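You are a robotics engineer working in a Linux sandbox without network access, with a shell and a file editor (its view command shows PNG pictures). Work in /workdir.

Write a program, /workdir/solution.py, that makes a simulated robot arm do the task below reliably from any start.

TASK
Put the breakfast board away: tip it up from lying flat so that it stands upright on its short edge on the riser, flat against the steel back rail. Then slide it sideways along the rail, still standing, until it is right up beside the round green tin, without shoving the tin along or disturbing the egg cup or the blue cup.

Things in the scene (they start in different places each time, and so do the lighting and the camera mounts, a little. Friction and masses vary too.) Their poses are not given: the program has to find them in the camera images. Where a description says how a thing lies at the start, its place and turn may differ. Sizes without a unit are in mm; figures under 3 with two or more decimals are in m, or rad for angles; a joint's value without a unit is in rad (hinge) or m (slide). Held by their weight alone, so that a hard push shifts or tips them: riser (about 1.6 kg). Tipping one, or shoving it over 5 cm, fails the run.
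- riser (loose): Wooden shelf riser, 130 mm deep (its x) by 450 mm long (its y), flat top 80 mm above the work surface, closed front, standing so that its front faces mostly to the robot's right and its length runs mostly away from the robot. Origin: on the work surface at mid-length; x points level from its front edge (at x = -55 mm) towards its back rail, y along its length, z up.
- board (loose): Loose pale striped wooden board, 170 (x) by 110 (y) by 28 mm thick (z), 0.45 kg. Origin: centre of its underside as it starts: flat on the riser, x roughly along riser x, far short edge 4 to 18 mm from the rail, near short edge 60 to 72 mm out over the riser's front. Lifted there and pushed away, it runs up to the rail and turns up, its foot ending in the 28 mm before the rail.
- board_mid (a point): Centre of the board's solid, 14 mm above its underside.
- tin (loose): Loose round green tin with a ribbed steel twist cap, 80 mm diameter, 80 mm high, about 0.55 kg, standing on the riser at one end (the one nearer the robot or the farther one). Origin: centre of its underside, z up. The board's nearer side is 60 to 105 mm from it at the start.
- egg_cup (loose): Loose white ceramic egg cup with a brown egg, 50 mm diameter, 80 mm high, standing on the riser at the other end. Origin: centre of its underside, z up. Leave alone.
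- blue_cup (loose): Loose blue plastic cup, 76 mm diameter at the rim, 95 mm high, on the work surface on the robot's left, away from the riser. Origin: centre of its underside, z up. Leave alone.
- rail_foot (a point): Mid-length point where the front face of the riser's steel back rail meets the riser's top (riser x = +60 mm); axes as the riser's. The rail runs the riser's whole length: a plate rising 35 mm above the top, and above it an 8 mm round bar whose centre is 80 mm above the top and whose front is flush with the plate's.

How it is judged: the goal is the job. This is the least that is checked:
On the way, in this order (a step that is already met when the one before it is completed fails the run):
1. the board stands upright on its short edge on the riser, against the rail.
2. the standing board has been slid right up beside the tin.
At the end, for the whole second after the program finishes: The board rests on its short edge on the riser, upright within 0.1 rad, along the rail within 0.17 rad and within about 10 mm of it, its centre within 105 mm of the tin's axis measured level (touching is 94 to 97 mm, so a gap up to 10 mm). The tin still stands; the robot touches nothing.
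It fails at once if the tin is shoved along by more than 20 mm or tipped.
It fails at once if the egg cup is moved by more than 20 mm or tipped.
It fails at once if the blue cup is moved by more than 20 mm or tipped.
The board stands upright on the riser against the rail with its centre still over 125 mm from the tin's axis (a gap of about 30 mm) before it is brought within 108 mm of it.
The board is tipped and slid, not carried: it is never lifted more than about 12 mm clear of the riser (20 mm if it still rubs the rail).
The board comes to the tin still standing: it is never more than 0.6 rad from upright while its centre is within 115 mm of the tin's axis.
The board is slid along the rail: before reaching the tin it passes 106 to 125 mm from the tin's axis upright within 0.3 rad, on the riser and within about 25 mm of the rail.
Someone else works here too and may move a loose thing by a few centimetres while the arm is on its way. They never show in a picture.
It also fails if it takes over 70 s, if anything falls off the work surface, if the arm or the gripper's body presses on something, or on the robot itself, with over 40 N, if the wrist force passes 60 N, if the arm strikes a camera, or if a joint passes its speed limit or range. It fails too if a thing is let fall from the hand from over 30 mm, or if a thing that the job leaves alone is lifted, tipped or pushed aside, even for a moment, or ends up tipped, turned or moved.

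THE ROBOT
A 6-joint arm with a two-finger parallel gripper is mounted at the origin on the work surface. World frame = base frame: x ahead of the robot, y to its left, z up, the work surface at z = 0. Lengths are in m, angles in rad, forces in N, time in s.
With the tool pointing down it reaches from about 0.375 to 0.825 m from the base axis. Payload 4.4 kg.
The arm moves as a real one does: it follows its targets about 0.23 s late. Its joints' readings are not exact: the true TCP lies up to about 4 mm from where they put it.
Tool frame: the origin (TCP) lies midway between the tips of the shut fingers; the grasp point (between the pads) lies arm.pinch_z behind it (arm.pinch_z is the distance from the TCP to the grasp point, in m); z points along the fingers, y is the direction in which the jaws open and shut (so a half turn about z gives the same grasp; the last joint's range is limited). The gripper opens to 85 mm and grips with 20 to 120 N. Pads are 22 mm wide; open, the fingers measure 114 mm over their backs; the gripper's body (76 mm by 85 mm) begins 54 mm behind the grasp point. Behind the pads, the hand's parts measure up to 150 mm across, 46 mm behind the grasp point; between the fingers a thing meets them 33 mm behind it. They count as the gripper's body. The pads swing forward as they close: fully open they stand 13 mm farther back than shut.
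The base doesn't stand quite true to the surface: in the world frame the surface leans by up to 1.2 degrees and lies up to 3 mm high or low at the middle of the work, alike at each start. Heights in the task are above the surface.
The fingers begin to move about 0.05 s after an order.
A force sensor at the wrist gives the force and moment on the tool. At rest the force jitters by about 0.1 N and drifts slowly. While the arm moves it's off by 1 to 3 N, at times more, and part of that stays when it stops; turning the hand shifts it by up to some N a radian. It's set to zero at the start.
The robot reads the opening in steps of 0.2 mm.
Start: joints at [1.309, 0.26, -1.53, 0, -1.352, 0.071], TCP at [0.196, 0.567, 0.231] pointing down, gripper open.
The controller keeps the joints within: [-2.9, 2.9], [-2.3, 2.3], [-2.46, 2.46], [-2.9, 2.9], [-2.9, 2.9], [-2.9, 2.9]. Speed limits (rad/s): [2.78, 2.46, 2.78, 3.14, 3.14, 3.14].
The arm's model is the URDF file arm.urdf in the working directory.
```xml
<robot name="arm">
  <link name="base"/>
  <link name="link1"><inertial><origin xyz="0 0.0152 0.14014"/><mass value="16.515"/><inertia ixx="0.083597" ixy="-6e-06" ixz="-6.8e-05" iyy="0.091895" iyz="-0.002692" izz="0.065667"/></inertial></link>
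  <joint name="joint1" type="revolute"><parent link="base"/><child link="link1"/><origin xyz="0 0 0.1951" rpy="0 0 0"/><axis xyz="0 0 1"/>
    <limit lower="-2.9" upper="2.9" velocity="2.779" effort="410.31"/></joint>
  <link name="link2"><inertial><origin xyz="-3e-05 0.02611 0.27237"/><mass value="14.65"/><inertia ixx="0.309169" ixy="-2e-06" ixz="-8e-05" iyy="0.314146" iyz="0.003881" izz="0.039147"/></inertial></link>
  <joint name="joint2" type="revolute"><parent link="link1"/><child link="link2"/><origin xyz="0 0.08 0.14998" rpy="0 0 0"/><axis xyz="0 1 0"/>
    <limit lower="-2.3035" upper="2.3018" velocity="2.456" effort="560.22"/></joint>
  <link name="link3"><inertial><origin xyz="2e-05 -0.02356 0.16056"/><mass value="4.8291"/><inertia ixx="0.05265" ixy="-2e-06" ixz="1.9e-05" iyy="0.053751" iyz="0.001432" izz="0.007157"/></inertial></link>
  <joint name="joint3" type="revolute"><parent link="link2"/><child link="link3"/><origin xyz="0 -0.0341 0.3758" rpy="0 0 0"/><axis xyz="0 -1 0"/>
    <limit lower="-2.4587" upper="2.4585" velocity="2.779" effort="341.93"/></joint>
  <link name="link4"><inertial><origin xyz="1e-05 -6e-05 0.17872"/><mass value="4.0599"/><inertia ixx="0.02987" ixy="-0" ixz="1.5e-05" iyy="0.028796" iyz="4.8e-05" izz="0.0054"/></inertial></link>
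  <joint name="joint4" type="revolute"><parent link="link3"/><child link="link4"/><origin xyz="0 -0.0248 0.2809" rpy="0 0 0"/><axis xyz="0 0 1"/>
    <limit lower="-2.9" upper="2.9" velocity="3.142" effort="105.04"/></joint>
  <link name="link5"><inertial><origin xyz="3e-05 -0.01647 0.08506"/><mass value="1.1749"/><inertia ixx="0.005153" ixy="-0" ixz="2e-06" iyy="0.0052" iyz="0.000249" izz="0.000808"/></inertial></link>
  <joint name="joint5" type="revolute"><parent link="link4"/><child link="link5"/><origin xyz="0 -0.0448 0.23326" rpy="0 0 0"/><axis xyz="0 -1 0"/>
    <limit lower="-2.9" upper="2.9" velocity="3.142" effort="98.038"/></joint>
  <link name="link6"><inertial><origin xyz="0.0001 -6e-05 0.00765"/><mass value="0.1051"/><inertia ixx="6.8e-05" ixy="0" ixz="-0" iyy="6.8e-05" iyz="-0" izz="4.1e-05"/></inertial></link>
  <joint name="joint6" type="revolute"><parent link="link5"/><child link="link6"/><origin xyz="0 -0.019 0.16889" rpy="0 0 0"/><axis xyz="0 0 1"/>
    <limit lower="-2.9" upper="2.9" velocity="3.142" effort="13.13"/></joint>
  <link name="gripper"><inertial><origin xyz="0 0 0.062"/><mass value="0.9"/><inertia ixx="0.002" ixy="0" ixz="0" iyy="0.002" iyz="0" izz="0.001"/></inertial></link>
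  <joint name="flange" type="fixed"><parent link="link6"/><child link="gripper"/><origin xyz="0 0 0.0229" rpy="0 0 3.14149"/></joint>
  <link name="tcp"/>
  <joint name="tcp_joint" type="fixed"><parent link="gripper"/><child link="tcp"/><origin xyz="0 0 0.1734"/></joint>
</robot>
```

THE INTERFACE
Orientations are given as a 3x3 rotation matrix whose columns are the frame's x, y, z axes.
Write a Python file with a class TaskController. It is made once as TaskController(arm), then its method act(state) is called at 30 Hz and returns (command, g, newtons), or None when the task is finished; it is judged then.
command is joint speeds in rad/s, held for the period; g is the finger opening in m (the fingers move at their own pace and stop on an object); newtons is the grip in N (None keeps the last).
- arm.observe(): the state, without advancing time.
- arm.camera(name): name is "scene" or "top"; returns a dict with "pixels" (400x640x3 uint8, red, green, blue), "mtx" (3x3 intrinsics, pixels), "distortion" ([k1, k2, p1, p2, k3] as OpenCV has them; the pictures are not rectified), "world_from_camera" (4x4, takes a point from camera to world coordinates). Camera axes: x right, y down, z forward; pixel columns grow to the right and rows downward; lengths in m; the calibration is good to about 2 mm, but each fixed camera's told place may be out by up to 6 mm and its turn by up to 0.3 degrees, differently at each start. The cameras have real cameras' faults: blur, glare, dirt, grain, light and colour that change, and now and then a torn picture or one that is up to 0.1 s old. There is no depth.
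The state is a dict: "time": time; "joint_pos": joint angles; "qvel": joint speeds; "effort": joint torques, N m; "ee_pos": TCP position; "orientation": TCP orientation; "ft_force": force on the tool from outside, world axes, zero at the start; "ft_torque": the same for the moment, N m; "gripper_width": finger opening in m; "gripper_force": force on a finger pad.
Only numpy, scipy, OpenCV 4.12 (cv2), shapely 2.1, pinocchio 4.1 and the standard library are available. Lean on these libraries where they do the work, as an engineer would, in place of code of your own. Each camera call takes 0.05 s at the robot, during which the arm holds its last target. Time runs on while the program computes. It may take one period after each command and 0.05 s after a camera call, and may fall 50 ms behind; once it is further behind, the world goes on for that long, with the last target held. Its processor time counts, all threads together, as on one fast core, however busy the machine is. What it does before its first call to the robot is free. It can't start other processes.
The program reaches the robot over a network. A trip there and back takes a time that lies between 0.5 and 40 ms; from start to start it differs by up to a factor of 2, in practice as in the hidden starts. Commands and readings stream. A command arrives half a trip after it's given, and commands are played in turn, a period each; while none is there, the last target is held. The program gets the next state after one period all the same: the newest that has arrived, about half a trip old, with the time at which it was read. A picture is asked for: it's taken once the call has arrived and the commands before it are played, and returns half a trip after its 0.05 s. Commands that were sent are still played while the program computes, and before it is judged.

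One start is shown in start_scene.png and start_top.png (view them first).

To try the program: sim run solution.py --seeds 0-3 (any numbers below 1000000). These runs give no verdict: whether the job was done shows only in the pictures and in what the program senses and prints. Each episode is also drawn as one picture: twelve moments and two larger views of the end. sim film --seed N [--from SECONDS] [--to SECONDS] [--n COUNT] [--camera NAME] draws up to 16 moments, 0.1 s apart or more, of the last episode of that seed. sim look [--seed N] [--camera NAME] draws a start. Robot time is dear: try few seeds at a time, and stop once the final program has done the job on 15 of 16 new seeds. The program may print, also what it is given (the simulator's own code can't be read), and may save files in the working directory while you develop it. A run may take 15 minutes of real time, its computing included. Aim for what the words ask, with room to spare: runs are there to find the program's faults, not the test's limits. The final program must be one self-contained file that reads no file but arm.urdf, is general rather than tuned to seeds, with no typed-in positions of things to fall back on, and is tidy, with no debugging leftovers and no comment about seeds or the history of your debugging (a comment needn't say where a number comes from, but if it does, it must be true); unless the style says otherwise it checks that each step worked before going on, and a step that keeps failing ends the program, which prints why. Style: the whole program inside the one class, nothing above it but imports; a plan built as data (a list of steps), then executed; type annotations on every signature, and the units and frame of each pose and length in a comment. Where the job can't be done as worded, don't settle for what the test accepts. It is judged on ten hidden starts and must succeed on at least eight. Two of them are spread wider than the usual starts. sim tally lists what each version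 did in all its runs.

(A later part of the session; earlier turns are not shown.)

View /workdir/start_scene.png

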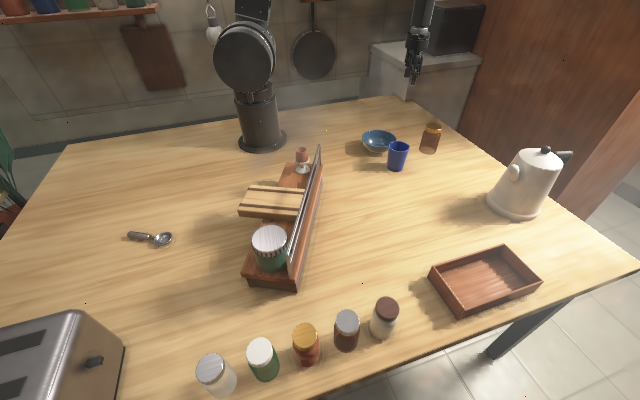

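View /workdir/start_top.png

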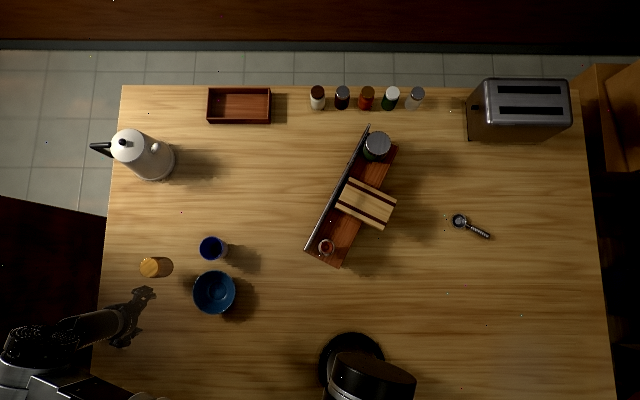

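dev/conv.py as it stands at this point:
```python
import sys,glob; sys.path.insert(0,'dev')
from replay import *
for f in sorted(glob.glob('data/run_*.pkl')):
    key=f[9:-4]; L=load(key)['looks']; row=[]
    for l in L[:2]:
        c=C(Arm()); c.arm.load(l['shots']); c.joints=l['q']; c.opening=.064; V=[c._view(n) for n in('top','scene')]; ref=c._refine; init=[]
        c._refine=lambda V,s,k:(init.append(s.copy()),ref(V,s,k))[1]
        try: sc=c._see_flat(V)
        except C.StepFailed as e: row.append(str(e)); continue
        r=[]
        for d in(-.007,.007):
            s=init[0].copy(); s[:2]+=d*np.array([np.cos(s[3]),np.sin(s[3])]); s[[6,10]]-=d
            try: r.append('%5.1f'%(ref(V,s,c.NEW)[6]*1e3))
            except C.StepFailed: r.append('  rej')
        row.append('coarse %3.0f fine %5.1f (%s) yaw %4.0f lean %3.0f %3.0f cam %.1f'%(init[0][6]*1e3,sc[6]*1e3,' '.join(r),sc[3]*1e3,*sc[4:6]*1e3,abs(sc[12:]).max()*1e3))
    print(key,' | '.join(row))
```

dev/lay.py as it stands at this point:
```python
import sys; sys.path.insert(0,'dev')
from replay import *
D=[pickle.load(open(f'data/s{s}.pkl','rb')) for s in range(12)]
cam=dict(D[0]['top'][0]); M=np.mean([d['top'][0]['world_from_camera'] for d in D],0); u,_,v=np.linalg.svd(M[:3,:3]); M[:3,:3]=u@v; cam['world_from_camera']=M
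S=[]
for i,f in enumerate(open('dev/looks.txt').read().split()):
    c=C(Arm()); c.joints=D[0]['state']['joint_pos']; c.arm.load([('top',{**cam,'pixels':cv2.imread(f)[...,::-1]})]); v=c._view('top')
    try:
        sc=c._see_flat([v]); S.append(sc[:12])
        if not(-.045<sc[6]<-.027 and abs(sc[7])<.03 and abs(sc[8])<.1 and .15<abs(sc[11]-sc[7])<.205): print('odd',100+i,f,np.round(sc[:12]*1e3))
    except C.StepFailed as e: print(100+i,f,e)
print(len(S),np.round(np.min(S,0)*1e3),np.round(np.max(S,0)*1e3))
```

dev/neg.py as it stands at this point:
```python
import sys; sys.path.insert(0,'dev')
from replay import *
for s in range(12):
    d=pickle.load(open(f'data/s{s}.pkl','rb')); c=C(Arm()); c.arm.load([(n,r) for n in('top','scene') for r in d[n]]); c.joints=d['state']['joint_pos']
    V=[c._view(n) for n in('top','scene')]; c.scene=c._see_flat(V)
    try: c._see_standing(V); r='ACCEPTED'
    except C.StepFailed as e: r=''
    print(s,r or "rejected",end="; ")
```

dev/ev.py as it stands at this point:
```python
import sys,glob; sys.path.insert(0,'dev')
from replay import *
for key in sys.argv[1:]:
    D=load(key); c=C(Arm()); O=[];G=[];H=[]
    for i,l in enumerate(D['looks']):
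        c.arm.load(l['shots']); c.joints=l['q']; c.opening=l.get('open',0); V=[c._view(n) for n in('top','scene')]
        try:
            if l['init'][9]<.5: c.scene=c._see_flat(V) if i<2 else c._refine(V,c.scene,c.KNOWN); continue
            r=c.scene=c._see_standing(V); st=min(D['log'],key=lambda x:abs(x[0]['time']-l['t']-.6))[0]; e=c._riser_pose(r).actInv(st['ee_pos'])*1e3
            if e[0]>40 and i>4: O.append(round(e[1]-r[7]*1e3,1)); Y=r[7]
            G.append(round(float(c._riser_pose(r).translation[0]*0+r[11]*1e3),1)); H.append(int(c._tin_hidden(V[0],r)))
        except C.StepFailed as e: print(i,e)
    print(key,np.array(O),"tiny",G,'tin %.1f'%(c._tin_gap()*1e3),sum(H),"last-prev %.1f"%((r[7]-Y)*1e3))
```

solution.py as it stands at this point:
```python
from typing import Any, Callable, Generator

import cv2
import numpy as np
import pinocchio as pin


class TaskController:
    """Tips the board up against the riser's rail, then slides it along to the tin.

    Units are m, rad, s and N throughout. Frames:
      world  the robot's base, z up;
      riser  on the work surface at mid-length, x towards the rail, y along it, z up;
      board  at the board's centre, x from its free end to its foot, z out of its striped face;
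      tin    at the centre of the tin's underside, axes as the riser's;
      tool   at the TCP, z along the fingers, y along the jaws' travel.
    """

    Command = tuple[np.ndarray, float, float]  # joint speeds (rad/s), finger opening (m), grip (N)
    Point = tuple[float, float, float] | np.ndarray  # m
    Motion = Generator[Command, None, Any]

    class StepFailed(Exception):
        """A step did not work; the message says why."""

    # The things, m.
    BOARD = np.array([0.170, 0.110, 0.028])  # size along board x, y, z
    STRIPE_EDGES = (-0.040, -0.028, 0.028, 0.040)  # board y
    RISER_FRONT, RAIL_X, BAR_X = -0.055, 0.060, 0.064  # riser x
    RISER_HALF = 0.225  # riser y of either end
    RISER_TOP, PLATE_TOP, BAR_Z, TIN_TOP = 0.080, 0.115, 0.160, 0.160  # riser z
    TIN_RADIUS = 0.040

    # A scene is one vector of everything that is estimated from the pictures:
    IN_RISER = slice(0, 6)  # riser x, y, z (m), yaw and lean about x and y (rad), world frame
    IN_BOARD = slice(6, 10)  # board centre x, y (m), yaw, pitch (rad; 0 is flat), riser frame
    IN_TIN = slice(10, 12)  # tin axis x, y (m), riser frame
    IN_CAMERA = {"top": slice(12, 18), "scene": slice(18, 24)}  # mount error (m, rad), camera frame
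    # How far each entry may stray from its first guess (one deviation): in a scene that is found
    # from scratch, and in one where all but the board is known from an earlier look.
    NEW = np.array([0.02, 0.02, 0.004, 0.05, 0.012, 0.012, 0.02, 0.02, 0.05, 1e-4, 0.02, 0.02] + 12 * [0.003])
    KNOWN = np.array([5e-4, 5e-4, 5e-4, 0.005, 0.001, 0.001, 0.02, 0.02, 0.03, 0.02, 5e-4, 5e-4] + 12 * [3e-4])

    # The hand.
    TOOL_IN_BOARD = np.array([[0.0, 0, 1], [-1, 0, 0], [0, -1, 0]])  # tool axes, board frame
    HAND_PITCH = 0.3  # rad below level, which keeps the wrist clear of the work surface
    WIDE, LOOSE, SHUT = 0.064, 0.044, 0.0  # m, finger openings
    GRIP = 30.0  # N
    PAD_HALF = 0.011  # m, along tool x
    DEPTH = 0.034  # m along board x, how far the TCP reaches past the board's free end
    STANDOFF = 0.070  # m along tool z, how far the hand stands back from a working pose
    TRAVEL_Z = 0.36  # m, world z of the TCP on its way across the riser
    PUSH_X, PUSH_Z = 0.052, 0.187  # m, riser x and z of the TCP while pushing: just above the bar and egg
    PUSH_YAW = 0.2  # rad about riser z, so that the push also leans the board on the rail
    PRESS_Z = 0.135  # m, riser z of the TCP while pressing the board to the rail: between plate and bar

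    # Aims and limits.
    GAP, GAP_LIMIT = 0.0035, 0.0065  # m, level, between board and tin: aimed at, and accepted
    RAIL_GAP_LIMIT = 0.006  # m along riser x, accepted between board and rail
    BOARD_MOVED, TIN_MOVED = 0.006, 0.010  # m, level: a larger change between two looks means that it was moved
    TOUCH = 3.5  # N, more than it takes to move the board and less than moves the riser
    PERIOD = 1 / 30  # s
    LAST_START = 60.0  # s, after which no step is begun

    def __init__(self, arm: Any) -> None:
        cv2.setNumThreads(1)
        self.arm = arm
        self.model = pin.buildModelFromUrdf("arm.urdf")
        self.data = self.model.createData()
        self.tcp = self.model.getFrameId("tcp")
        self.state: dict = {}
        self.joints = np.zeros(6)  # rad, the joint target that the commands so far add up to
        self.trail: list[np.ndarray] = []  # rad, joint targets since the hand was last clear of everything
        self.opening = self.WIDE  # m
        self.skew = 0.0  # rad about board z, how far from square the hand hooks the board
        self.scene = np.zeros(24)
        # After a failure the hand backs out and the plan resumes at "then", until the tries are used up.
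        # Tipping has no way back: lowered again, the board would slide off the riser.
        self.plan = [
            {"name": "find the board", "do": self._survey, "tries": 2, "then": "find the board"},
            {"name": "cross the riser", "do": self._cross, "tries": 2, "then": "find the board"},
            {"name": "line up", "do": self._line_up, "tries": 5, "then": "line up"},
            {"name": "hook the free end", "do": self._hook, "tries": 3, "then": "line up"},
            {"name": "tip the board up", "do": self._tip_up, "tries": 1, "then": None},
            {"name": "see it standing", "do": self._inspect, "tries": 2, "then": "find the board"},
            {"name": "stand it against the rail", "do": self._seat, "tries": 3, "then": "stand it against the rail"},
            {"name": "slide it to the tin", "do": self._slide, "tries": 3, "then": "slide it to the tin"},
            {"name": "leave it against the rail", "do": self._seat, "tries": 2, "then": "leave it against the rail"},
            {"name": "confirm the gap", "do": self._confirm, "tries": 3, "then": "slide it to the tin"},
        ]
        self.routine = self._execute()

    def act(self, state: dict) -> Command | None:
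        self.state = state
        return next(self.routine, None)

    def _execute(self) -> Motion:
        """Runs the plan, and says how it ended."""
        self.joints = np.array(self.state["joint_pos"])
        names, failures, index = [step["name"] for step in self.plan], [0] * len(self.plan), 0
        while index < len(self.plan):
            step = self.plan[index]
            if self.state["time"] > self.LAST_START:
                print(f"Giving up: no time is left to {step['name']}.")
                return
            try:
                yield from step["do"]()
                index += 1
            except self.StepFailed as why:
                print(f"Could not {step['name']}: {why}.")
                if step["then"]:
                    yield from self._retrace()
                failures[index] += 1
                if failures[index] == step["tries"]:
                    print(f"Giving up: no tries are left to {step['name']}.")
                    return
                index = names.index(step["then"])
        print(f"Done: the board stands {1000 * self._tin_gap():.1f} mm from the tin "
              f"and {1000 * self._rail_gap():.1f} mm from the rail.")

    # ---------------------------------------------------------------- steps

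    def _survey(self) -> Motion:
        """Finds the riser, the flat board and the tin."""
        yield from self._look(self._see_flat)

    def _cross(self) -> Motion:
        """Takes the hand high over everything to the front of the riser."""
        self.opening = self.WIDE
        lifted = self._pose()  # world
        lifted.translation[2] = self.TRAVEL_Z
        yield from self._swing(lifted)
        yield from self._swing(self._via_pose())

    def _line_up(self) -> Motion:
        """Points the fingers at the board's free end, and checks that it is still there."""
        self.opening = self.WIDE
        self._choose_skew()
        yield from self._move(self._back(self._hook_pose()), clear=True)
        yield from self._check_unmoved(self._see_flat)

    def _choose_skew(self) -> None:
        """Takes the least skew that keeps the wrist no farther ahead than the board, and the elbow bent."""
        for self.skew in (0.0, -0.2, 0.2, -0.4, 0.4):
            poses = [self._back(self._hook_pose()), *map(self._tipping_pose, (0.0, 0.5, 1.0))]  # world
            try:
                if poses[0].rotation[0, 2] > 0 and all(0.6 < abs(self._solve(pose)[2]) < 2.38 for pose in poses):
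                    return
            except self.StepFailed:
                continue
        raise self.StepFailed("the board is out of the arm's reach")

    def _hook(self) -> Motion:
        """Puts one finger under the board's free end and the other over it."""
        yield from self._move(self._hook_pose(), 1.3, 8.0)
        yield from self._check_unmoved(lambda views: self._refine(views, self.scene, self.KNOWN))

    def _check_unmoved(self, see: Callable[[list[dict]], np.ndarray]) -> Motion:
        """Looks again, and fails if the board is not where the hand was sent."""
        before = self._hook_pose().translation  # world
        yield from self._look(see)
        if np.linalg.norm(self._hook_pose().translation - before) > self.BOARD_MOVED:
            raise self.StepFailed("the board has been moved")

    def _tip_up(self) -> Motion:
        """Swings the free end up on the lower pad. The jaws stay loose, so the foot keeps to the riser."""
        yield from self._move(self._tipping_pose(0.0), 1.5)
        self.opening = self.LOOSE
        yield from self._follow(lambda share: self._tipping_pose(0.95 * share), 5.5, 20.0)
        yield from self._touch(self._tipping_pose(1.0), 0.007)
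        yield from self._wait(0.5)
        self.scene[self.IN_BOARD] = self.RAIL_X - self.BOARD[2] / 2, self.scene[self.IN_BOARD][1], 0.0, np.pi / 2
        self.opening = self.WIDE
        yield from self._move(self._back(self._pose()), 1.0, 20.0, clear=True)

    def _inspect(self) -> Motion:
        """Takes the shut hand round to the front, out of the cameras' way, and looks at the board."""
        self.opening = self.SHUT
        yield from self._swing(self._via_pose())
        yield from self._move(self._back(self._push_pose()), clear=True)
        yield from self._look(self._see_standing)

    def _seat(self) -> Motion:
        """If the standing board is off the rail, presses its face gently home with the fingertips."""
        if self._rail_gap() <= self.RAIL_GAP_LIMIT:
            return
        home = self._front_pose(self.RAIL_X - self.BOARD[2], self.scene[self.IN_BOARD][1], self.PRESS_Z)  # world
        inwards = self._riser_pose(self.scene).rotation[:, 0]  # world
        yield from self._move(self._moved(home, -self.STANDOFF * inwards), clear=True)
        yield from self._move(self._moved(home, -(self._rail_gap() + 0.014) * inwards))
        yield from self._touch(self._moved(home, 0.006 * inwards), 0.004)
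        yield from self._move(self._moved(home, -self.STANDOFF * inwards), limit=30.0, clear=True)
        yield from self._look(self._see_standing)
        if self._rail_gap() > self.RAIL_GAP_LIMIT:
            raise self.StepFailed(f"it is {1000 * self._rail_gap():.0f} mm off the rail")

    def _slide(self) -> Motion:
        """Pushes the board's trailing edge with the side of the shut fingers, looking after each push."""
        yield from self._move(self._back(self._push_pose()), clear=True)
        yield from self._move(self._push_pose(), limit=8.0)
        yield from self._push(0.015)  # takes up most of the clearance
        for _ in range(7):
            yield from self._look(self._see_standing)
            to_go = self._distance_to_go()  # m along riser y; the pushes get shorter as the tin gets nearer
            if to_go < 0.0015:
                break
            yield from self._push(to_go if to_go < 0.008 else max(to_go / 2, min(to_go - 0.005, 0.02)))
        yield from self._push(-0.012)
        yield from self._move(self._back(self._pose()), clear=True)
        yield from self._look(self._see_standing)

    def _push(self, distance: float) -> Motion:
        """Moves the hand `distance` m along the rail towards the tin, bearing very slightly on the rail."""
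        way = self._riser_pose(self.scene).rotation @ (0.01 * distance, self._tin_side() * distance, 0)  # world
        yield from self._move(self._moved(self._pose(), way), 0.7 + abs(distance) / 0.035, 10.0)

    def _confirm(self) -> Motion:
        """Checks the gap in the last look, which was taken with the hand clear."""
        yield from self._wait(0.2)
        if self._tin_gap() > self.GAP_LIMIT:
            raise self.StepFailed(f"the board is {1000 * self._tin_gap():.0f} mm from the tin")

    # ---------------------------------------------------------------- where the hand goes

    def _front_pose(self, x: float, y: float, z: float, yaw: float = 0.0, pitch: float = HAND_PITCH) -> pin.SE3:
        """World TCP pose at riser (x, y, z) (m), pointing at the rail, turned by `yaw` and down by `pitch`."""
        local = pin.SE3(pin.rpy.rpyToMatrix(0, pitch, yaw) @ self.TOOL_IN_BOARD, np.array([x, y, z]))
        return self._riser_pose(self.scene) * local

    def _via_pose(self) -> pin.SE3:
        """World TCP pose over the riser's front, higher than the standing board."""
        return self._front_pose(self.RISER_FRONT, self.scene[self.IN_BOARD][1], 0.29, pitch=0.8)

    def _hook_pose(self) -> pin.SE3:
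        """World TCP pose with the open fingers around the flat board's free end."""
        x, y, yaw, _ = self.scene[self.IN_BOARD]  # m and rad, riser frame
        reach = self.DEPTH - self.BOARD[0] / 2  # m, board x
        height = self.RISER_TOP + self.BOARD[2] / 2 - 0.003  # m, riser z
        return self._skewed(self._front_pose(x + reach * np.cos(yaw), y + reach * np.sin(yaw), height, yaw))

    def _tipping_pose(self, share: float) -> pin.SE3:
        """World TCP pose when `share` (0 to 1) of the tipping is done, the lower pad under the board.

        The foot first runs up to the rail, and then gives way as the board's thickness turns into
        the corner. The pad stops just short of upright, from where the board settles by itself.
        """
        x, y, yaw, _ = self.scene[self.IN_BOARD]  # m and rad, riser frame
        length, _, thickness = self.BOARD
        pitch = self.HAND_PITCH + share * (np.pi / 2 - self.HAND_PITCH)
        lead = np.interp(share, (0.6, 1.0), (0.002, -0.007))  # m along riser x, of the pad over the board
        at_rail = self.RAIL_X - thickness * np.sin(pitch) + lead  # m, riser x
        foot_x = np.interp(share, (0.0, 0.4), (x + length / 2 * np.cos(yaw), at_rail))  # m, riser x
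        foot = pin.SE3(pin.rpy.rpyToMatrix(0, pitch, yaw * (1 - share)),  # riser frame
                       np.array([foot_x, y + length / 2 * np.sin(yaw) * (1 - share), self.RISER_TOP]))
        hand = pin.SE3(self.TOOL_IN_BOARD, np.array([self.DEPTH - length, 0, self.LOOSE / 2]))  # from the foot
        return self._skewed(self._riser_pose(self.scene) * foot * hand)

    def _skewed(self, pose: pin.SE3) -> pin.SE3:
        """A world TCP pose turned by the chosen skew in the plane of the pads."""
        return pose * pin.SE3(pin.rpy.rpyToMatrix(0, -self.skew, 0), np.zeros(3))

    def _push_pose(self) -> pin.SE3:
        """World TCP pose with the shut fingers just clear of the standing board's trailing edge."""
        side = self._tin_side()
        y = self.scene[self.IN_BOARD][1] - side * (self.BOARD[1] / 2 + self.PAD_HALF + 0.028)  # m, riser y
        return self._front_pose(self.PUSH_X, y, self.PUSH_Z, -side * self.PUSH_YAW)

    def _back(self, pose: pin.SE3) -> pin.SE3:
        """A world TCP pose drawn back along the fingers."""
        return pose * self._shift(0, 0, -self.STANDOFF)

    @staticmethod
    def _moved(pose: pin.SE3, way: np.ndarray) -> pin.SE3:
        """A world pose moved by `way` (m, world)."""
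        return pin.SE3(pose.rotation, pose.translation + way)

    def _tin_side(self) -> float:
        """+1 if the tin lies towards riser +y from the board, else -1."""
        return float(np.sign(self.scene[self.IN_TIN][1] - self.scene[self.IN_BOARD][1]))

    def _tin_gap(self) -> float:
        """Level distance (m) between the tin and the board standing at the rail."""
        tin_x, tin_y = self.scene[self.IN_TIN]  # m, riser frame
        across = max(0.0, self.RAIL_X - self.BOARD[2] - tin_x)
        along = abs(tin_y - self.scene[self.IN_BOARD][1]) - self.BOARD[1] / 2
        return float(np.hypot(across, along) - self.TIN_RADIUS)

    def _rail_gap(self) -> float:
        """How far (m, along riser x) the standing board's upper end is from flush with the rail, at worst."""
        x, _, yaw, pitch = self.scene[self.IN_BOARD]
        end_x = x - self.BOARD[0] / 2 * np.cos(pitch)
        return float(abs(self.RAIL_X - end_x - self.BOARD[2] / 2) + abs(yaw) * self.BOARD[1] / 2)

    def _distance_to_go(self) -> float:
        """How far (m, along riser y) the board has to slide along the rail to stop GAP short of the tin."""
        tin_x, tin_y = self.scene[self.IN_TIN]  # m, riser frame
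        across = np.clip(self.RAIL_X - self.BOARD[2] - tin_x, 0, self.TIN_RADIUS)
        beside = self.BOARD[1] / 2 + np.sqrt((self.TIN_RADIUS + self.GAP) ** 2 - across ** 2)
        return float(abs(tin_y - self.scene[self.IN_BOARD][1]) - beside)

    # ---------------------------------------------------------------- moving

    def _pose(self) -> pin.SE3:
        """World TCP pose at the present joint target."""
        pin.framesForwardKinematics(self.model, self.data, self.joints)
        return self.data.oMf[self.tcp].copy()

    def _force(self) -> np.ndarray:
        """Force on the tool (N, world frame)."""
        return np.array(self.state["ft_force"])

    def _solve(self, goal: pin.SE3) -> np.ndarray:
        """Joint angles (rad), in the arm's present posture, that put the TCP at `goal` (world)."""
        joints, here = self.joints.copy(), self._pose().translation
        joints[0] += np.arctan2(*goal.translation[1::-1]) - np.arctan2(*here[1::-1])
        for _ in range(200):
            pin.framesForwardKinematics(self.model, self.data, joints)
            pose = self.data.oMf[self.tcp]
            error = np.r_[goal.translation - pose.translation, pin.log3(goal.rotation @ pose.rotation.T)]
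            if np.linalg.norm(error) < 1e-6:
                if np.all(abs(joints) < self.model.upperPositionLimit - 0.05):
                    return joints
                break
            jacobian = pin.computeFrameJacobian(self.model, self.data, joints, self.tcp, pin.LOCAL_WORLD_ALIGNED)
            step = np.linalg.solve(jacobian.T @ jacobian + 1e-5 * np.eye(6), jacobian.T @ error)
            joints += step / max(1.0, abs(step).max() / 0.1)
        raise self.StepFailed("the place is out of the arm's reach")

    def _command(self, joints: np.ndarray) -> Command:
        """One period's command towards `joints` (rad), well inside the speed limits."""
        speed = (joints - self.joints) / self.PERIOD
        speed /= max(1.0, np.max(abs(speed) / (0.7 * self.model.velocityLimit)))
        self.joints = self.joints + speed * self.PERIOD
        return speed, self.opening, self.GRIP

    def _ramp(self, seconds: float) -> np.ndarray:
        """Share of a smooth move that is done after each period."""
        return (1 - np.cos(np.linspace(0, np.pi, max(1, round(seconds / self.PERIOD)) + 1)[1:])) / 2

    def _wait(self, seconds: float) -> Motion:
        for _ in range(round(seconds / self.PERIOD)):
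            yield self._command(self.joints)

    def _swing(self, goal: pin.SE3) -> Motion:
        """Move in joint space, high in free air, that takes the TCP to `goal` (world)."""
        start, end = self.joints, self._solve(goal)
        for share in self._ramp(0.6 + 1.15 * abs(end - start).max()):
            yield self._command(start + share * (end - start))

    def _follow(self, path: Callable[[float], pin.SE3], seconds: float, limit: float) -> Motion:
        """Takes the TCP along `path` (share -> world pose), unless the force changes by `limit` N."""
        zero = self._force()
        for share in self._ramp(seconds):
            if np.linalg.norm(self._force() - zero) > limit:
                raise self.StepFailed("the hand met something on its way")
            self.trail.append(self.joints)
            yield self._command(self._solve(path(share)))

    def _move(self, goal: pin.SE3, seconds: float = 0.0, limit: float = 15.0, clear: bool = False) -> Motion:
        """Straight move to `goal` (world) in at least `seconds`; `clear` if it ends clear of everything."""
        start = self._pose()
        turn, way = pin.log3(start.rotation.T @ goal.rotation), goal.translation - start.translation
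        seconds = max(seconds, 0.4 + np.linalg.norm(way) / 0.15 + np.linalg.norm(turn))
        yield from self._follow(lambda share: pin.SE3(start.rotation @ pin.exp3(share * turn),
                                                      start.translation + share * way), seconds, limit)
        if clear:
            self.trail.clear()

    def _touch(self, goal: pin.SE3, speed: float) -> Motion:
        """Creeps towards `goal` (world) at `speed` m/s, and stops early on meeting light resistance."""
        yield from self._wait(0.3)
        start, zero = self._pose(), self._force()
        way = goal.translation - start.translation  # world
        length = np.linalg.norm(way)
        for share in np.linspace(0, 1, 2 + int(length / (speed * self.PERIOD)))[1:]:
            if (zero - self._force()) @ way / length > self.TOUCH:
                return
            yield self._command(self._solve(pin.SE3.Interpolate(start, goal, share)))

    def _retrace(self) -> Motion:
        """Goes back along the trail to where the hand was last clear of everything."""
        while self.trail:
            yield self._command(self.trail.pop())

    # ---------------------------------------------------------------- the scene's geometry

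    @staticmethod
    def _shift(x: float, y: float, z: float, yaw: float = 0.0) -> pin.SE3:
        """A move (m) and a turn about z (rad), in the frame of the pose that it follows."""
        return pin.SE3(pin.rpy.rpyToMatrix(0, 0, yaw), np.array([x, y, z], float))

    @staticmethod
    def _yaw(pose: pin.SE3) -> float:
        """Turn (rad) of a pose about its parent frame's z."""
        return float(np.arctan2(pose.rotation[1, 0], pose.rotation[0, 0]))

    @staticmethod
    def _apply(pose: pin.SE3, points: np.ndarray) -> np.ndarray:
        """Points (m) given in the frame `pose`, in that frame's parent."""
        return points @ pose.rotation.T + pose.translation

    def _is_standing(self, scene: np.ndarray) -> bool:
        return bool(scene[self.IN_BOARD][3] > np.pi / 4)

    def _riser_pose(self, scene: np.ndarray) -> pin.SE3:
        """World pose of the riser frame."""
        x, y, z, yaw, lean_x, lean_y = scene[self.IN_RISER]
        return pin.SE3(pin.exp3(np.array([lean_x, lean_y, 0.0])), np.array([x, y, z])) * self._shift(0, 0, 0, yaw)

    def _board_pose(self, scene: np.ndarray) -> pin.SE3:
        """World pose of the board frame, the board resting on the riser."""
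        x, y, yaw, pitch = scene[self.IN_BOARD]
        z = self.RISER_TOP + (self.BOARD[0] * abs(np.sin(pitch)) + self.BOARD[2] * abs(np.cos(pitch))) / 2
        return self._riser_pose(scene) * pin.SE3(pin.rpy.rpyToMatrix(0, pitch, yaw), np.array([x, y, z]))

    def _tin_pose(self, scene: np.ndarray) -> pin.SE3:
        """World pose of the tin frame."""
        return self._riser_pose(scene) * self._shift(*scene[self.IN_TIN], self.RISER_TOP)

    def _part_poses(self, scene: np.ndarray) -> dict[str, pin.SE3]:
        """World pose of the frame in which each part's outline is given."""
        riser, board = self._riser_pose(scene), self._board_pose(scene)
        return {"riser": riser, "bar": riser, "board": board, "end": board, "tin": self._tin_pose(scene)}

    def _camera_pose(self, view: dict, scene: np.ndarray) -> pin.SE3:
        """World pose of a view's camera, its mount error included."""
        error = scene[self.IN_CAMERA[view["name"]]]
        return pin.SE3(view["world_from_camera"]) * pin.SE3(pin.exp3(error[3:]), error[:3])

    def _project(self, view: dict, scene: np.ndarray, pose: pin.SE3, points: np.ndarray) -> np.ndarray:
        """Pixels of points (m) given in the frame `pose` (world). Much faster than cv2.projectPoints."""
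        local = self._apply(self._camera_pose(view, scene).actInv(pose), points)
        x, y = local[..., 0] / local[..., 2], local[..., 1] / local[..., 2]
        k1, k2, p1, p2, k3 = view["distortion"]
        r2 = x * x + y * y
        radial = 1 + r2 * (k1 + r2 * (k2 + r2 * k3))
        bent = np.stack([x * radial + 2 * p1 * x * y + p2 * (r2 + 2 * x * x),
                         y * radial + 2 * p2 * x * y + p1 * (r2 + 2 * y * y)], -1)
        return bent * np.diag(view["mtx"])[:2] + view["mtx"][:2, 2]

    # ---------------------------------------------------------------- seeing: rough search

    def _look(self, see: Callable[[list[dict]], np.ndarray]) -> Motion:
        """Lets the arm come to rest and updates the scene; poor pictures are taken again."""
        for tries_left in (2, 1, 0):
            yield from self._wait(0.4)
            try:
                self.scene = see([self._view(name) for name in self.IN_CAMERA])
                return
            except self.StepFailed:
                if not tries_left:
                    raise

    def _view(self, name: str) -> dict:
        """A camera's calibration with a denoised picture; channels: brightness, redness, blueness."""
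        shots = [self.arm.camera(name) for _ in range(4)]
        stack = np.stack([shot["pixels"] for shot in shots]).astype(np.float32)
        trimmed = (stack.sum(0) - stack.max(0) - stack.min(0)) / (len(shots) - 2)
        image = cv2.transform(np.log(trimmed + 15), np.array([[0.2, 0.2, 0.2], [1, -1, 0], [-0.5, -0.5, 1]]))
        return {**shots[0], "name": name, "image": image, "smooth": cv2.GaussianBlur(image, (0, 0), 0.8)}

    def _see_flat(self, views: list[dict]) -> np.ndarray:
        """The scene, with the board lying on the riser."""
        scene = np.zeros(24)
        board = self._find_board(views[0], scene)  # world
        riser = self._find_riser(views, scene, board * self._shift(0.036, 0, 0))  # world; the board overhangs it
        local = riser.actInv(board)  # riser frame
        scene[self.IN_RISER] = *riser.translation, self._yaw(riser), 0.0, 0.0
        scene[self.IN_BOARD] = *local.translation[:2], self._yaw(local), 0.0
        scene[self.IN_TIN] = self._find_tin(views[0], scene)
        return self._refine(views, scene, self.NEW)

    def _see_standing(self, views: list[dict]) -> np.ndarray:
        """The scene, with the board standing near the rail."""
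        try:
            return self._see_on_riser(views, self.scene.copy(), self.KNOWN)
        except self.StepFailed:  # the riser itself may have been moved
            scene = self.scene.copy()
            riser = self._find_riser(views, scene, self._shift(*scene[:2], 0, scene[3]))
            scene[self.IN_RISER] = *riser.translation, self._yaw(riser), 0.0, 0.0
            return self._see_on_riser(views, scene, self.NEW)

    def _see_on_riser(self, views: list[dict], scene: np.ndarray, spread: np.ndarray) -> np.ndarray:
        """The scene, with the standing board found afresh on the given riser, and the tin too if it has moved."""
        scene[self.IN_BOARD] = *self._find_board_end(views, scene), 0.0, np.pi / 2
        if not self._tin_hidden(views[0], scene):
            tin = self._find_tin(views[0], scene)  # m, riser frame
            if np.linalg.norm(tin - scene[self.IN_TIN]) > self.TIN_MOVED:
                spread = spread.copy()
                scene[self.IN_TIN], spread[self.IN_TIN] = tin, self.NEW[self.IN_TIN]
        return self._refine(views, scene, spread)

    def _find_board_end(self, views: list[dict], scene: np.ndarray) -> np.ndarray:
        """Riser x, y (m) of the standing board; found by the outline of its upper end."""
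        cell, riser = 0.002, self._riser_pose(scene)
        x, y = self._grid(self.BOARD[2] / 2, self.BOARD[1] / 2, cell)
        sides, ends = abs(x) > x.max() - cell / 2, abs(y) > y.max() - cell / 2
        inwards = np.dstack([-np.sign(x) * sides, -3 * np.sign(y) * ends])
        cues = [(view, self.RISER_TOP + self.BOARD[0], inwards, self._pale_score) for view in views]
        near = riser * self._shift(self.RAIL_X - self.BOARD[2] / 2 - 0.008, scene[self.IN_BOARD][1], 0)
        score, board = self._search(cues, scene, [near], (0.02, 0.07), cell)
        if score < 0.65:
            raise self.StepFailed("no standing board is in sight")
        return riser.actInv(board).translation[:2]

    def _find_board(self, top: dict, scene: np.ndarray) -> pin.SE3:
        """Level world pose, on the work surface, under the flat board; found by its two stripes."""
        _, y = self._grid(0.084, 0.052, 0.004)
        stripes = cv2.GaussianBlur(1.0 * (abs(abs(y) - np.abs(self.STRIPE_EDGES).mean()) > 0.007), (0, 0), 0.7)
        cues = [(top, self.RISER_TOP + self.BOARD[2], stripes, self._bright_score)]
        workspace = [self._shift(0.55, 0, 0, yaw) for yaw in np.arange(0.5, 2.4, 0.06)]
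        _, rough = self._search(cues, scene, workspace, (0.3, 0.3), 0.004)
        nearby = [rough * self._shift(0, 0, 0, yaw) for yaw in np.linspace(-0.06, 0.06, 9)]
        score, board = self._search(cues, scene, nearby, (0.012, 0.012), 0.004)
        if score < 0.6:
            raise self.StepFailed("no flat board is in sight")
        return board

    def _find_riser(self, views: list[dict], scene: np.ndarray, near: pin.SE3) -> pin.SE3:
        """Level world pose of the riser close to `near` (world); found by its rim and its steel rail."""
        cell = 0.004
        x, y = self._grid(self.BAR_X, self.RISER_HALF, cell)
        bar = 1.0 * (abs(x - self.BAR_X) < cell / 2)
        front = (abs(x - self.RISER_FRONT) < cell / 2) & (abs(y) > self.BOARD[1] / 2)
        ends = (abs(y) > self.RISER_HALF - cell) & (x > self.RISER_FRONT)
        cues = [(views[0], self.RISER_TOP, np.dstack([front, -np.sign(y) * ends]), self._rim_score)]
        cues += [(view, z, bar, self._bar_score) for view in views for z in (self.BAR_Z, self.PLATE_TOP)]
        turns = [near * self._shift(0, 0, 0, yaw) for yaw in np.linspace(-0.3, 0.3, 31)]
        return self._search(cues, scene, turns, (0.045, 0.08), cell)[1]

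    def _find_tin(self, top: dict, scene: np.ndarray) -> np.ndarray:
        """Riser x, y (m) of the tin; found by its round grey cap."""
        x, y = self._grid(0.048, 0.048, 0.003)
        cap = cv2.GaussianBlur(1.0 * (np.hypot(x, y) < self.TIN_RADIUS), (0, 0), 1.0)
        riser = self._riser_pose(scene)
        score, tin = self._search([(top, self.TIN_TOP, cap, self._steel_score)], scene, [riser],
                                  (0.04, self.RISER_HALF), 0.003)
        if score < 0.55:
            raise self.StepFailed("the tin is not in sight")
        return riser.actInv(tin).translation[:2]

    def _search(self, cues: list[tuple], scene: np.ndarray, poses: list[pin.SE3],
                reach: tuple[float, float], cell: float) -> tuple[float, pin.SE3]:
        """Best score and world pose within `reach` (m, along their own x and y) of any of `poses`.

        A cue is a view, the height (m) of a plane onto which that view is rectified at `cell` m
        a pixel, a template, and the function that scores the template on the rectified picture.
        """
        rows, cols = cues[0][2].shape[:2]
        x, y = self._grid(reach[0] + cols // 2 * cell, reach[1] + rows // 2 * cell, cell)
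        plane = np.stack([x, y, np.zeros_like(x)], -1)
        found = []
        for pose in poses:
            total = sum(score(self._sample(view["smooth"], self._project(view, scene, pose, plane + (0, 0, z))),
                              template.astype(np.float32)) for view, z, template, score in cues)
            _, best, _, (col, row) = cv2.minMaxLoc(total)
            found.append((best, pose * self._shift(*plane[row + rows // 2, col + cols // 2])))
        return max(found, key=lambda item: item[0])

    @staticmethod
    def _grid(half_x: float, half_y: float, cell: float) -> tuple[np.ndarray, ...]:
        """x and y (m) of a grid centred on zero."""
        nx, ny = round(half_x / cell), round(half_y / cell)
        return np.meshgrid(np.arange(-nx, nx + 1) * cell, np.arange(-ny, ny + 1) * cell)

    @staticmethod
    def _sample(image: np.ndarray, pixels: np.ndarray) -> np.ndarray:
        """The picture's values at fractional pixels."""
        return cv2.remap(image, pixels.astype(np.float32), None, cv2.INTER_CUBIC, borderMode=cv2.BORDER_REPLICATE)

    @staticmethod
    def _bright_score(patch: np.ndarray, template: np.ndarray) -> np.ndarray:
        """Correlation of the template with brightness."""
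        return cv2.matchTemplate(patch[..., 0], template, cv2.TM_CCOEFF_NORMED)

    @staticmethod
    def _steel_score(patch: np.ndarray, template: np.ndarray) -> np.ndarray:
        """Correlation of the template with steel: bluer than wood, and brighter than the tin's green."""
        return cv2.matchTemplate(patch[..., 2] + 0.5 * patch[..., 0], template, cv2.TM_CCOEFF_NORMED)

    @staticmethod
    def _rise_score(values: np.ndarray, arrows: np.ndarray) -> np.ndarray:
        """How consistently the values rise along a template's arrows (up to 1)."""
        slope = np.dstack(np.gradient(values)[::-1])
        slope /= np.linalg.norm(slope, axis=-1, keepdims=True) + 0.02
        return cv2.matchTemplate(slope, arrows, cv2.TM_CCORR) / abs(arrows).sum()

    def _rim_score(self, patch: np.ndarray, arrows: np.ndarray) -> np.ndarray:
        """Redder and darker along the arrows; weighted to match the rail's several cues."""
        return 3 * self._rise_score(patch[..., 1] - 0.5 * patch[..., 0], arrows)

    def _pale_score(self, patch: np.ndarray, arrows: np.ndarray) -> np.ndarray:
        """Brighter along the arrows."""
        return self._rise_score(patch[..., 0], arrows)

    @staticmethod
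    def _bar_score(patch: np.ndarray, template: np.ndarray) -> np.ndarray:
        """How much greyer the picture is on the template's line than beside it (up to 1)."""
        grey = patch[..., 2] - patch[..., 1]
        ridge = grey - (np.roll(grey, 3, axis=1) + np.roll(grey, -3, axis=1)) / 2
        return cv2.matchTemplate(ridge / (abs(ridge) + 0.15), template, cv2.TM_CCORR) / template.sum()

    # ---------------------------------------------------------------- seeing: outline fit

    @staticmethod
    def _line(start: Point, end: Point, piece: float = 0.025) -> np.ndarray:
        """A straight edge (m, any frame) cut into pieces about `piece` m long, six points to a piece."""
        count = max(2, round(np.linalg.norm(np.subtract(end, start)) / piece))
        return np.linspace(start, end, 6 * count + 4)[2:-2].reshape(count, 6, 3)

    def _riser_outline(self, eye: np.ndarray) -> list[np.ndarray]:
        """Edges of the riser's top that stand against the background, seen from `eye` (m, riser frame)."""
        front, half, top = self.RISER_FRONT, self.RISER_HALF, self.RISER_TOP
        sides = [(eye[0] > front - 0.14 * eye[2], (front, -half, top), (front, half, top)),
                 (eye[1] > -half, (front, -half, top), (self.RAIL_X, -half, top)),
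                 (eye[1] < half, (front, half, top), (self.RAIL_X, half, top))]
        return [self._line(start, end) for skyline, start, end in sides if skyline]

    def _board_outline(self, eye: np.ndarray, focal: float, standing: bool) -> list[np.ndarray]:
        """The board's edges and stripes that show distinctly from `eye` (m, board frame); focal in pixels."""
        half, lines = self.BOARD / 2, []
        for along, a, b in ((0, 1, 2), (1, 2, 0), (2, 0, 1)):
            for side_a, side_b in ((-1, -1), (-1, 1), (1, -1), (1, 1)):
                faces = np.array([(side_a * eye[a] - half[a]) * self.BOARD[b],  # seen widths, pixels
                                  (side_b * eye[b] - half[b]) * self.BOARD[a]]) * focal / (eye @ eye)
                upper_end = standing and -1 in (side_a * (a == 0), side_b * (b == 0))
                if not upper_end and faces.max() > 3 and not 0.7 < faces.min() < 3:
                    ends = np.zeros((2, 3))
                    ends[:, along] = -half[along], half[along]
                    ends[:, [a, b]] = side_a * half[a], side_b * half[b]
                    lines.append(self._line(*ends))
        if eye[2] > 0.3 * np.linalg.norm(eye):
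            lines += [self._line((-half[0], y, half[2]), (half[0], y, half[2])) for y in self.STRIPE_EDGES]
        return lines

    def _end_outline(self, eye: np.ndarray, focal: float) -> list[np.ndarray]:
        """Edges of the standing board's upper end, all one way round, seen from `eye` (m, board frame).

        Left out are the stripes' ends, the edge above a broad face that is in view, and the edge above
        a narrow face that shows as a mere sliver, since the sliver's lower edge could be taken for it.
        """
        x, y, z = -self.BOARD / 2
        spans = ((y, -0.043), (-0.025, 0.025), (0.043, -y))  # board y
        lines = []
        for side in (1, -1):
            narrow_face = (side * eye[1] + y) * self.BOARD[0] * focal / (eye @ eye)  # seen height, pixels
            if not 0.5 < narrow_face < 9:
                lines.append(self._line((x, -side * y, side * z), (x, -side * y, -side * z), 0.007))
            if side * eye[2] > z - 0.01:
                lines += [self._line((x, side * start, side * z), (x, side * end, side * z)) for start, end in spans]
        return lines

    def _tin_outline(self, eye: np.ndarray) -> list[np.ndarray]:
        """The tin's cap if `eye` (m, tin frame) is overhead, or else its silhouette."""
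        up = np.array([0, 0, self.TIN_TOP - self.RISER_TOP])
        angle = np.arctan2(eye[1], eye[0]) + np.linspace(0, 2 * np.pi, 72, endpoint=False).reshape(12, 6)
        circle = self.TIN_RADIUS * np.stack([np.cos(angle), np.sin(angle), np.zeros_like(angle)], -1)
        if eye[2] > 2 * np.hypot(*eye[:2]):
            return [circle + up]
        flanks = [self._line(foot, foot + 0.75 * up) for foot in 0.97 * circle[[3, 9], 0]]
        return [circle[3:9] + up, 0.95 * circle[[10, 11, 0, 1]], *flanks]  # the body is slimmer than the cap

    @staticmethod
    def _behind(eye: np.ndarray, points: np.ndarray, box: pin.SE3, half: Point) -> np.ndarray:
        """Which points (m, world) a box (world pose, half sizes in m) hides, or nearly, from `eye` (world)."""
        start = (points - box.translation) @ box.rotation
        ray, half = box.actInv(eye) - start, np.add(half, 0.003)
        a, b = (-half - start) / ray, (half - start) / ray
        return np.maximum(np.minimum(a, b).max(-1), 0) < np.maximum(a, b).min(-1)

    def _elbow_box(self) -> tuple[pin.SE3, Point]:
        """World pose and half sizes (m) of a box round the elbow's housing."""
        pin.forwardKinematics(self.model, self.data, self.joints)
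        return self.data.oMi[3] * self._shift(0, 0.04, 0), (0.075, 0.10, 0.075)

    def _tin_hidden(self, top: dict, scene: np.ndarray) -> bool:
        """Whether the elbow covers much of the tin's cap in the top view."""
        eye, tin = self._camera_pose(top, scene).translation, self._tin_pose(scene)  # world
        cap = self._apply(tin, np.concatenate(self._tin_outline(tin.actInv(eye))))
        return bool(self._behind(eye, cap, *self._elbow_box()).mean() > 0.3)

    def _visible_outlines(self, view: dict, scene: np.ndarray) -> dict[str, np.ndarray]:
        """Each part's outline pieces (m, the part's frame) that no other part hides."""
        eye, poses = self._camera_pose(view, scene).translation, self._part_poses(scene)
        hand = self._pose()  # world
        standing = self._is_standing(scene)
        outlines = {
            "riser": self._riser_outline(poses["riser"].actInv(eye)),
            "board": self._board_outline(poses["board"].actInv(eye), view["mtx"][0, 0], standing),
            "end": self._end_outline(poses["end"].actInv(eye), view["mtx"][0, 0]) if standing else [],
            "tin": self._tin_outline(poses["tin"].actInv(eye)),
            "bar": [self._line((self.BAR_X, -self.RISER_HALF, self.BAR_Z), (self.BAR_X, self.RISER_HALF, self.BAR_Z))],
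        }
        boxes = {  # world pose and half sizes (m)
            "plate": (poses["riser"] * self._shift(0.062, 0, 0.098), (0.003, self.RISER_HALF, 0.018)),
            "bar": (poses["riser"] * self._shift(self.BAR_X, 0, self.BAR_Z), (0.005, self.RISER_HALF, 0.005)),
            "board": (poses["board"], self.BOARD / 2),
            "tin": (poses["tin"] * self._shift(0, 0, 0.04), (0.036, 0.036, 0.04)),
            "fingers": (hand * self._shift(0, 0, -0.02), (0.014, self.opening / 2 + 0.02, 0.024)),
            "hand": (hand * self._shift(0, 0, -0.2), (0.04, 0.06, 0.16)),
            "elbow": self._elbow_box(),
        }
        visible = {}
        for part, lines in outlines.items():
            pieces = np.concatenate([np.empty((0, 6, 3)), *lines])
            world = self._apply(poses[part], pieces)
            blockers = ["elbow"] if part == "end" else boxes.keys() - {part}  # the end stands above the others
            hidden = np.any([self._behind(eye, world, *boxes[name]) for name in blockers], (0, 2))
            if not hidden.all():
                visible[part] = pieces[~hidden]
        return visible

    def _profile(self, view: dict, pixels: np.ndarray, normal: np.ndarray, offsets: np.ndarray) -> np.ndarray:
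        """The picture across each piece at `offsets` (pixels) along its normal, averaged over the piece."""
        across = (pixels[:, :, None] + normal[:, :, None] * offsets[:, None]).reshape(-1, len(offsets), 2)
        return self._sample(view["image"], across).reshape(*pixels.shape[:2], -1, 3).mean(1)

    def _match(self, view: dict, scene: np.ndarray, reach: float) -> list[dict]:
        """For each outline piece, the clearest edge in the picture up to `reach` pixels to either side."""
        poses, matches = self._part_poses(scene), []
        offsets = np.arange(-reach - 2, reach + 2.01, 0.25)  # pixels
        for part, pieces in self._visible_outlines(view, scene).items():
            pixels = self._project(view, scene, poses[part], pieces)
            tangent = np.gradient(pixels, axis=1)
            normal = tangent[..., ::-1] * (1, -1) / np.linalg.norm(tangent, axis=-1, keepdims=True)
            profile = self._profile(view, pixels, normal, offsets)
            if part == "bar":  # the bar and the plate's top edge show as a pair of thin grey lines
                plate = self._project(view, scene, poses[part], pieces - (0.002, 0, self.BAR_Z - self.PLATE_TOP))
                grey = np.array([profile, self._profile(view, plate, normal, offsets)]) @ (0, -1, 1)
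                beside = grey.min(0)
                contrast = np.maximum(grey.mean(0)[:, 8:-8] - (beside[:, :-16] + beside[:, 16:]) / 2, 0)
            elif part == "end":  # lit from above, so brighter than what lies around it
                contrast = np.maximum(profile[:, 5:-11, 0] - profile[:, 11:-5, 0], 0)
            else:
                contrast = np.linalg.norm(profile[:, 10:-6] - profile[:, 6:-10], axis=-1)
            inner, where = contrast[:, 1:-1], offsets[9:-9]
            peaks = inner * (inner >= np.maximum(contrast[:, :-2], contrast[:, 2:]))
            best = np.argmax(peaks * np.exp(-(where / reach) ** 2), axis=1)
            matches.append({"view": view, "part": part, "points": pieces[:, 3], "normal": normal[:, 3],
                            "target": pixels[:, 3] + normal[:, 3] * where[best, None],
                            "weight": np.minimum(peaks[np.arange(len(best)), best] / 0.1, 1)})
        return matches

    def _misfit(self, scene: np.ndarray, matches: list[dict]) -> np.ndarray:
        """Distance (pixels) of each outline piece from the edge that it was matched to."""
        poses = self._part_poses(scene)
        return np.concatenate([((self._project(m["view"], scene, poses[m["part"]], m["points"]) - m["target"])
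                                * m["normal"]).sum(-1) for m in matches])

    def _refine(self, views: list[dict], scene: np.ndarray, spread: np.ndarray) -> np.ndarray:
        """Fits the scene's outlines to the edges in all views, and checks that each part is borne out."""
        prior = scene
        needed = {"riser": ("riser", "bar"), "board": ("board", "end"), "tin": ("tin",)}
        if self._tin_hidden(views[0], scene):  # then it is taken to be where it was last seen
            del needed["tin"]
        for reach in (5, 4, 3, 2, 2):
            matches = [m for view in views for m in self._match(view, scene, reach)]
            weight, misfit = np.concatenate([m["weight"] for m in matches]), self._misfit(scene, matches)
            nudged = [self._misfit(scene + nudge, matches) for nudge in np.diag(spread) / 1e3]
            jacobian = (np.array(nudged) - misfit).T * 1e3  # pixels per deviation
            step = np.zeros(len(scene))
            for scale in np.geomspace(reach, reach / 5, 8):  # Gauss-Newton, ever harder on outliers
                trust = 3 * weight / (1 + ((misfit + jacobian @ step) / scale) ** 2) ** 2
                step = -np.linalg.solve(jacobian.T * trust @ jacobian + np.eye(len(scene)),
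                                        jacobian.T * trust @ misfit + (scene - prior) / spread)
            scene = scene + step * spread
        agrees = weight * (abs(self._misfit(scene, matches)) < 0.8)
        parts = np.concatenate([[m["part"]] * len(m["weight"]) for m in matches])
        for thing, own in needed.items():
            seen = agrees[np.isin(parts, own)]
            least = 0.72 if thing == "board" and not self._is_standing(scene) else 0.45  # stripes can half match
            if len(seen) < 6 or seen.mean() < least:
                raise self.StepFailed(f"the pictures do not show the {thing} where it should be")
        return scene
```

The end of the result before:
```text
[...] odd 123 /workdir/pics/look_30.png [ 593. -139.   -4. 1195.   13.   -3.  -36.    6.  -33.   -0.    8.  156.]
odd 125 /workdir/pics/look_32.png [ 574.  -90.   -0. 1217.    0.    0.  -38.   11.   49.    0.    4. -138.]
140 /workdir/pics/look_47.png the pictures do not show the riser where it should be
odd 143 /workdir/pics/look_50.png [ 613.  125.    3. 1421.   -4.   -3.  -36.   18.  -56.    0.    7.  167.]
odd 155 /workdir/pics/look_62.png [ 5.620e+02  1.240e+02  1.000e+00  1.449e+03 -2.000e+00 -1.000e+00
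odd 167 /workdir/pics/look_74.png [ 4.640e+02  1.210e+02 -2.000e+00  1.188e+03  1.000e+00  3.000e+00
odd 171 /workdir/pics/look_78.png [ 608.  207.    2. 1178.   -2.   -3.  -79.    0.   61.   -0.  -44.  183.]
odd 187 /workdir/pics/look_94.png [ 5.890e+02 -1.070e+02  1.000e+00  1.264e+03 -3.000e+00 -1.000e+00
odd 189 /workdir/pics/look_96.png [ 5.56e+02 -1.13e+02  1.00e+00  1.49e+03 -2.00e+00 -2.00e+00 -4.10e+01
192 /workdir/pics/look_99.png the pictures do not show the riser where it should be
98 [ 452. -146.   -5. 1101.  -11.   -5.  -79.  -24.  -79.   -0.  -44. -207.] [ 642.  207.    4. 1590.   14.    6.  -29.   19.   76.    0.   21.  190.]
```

```bash
cd /workdir; python3 - <<'E'
s=open('solution.py').read()
def rep(a,b):
    global s
    assert a in s,a
    s=s.replace(a,b)
rep('''        riser = self._find_riser(views, scene, board * self._shift(0.036, 0, 0))  # world; the board overhangs it
''','''        # A flat board rests with its centre behind the riser's front edge and its foot before the rail.
        lowest, highest = self.RISER_FRONT, self.RAIL_X - self.BOARD[0] / 2  # m, riser x of its centre
        near = board * self._shift(-(lowest + highest) / 2, 0, 0)  # world
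        riser = self._find_riser(views, scene, near, (highest - lowest) / 2)  # world
''')
rep("self._shift(*scene[:2], 0, scene[3]))","self._shift(*scene[:2], 0, scene[3]), 0.045)")
rep("near: pin.SE3) -> pin.SE3:","near: pin.SE3, reach: float) -> pin.SE3:")
rep('"""Level world pose of the riser close to `near` (world); found by its rim and its steel rail."""','"""Level world pose of the riser, up to `reach` m across from `near` (world); found by its rim and rail."""')
rep("turns, (0.045, 0.08), cell)","turns, (reach, 0.08), cell)")
rep("return 3 * self._rise","return 2 * self._rise")
open('solution.py','w').write(s)
E
awk 'length>120{print "long "FNR}' solution.py; python3 dev/conv.py | cut -c1-75; python3 dev/lay.py | cut -c1-200| grep -v '^ '; python3 dev/neg.py; echo;  python3 dev/ev.py 0.31771 0.34092 0.34038 0.33140 0.33869 0.34997 0.32485 0.32832 0.31069 0.32208 0.33511 0.31173 0.32070 0.34785 0.30758 0.34267 0.32103 0.34743 0.34787 0.31505 2>&1 | sed 's/tiny \[[^]]*\]//'
```

```text
0.30758 coarse -40 fine -37.6 (-37.7 -37.7) yaw 1200 lean   6   1 cam 1.3 |
0.31069 coarse -36 fine -37.6 (-37.4 -37.4) yaw 1528 lean  16  -3 cam 2.2 |
0.31173 coarse -36 fine -35.0 (-35.1 -34.9) yaw 1134 lean  14   4 cam 1.4 |
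0.31505 coarse -36 fine -37.5 (-37.7 -37.6) yaw 1108 lean   3   2 cam 1.5 |
0.31771 the pictures do not show the riser where it should be | the picture
0.32070 coarse -40 fine -37.3 (-37.3 -37.3) yaw 1227 lean  17  -2 cam 1.9 |
0.32103 coarse -36 fine -33.5 (-33.2 -33.7) yaw 1447 lean  22  -8 cam 3.2 |
0.32208 coarse -36 fine -34.3 (-33.9 -34.1) yaw 1140 lean  17  -8 cam 2.3 |
0.32485 coarse -32 fine -33.9 (-34.0 -33.8) yaw 1243 lean   9  -4 cam 1.7 |
0.32832 coarse -36 fine -33.2 (-33.2 -33.4) yaw 1105 lean   9   6 cam 2.5 |
0.33140 coarse -36 fine -32.5 (-32.6 -32.6) yaw 1484 lean  12  -8 cam 4.7 |
0.33511 coarse -40 fine -37.9 (-37.8 -37.9) yaw 1361 lean   6  -4 cam 1.6 |
0.33869 coarse -32 fine -33.9 (-34.0 -34.1) yaw 1220 lean   7   0 cam 1.9 |
0.34038 coarse -32 fine -33.7 (-33.8 -33.9) yaw 1214 lean  12   2 cam 1.1 |
0.34092 coarse -36 fine -34.7 (-34.6 -34.7) yaw 1154 lean   6  -7 cam 2.3 |
0.34267 coarse -40 fine -34.0 (-34.0 -33.9) yaw 1452 lean   7  -6 cam 1.4 |
0.34743 coarse -36 fine -34.7 (-34.8 -34.8) yaw 1163 lean  15  -6 cam 1.8 |
0.34785 coarse -36 fine -32.7 (-32.6 -32.7) yaw 1271 lean   8   1 cam 1.0 |
0.34787 coarse -32 fine -33.7 (-33.8 -33.7) yaw 1504 lean   7  -9 cam 1.7 |
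0.34963 coarse -32 fine -35.5 (-35.5 -35.2) yaw 1528 lean  13  -4 cam 1.7 |
0.34997 coarse -32 fine -37.3 (-37.5 -37.5) yaw 1203 lean   4  -3 cam 2.8 |
odd 103 /workdir/pics/look_10.png [ 6.17e+02 -4.90e+01  1.00e+00  1.51e+03 -2.00e+00 -3.00e+00 -3.30e+01
odd 123 /workdir/pics/look_30.png [ 593. -139.   -4. 1195.   14.   -3.  -35.    6.  -33.   -0.    7.  154.]
odd 125 /workdir/pics/look_32.png [ 5.740e+02 -9.000e+01 -0.000e+00  1.218e+03  1.000e+00 -0.000e+00
odd 143 /workdir/pics/look_50.png [ 613.  125.    3. 1420.   -3.   -3.  -36.   18.  -55.    0.    7.  168.]
odd 155 /workdir/pics/look_62.png [ 5.690e+02  1.460e+02  2.000e+00  1.573e+03  1.000e+00 -1.000e+00
odd 167 /workdir/pics/look_74.png [ 4.640e+02  1.210e+02 -2.000e+00  1.187e+03  1.000e+00  3.000e+00
odd 171 /workdir/pics/look_78.png [ 5.990e+02  1.800e+02  1.000e+00  1.433e+03 -0.000e+00 -1.000e+00
odd 179 /workdir/pics/look_86.png [ 5.540e+02  1.800e+02 -6.000e+00  1.148e+03  6.000e+00 -1.000e+00
odd 187 /workdir/pics/look_94.png [ 5.890e+02 -1.080e+02  1.000e+00  1.263e+03 -3.000e+00 -1.000e+00
odd 189 /workdir/pics/look_96.png [ 5.560e+02 -1.130e+02  1.000e+00  1.489e+03 -1.000e+00 -3.000e+00
192 /workdir/pics/look_99.png the pictures do not show the riser where it should be
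99 [ 452. -147.   -6. 1102.  -10.   -5.  -49.  -24. -194.   -0.   -5. -207.] [ 645.  180.    4. 1590.   15.    6.  -30.   21.   70.    0.   33.  191.]
0 rejected; 1 rejected; 2 rejected; 3 rejected; 4 rejected; 5 rejected; 6 rejected; 7 rejected; 8 rejected; 9 rejected; 10 rejected; 11 rejected; 
0 the pictures do not show the riser where it should be
1 the pictures do not show the riser where it should be
2 the pictures do not show the riser where it should be
3 no standing board is in sight
4 no standing board is in sight
5 no standing board is in sight
6 no standing board is in sight
Traceback (most recent call last):
  File "/workdir/dev/ev.py", line 13, in <module>
    print(key,np.array(O),"tiny",G,'tin %.1f'%(c._tin_gap()*1e3),sum(H),"last-prev %.1f"%((r[7]-Y)*1e3))
                                                                                           ^
NameError: name 'r' is not defined
```

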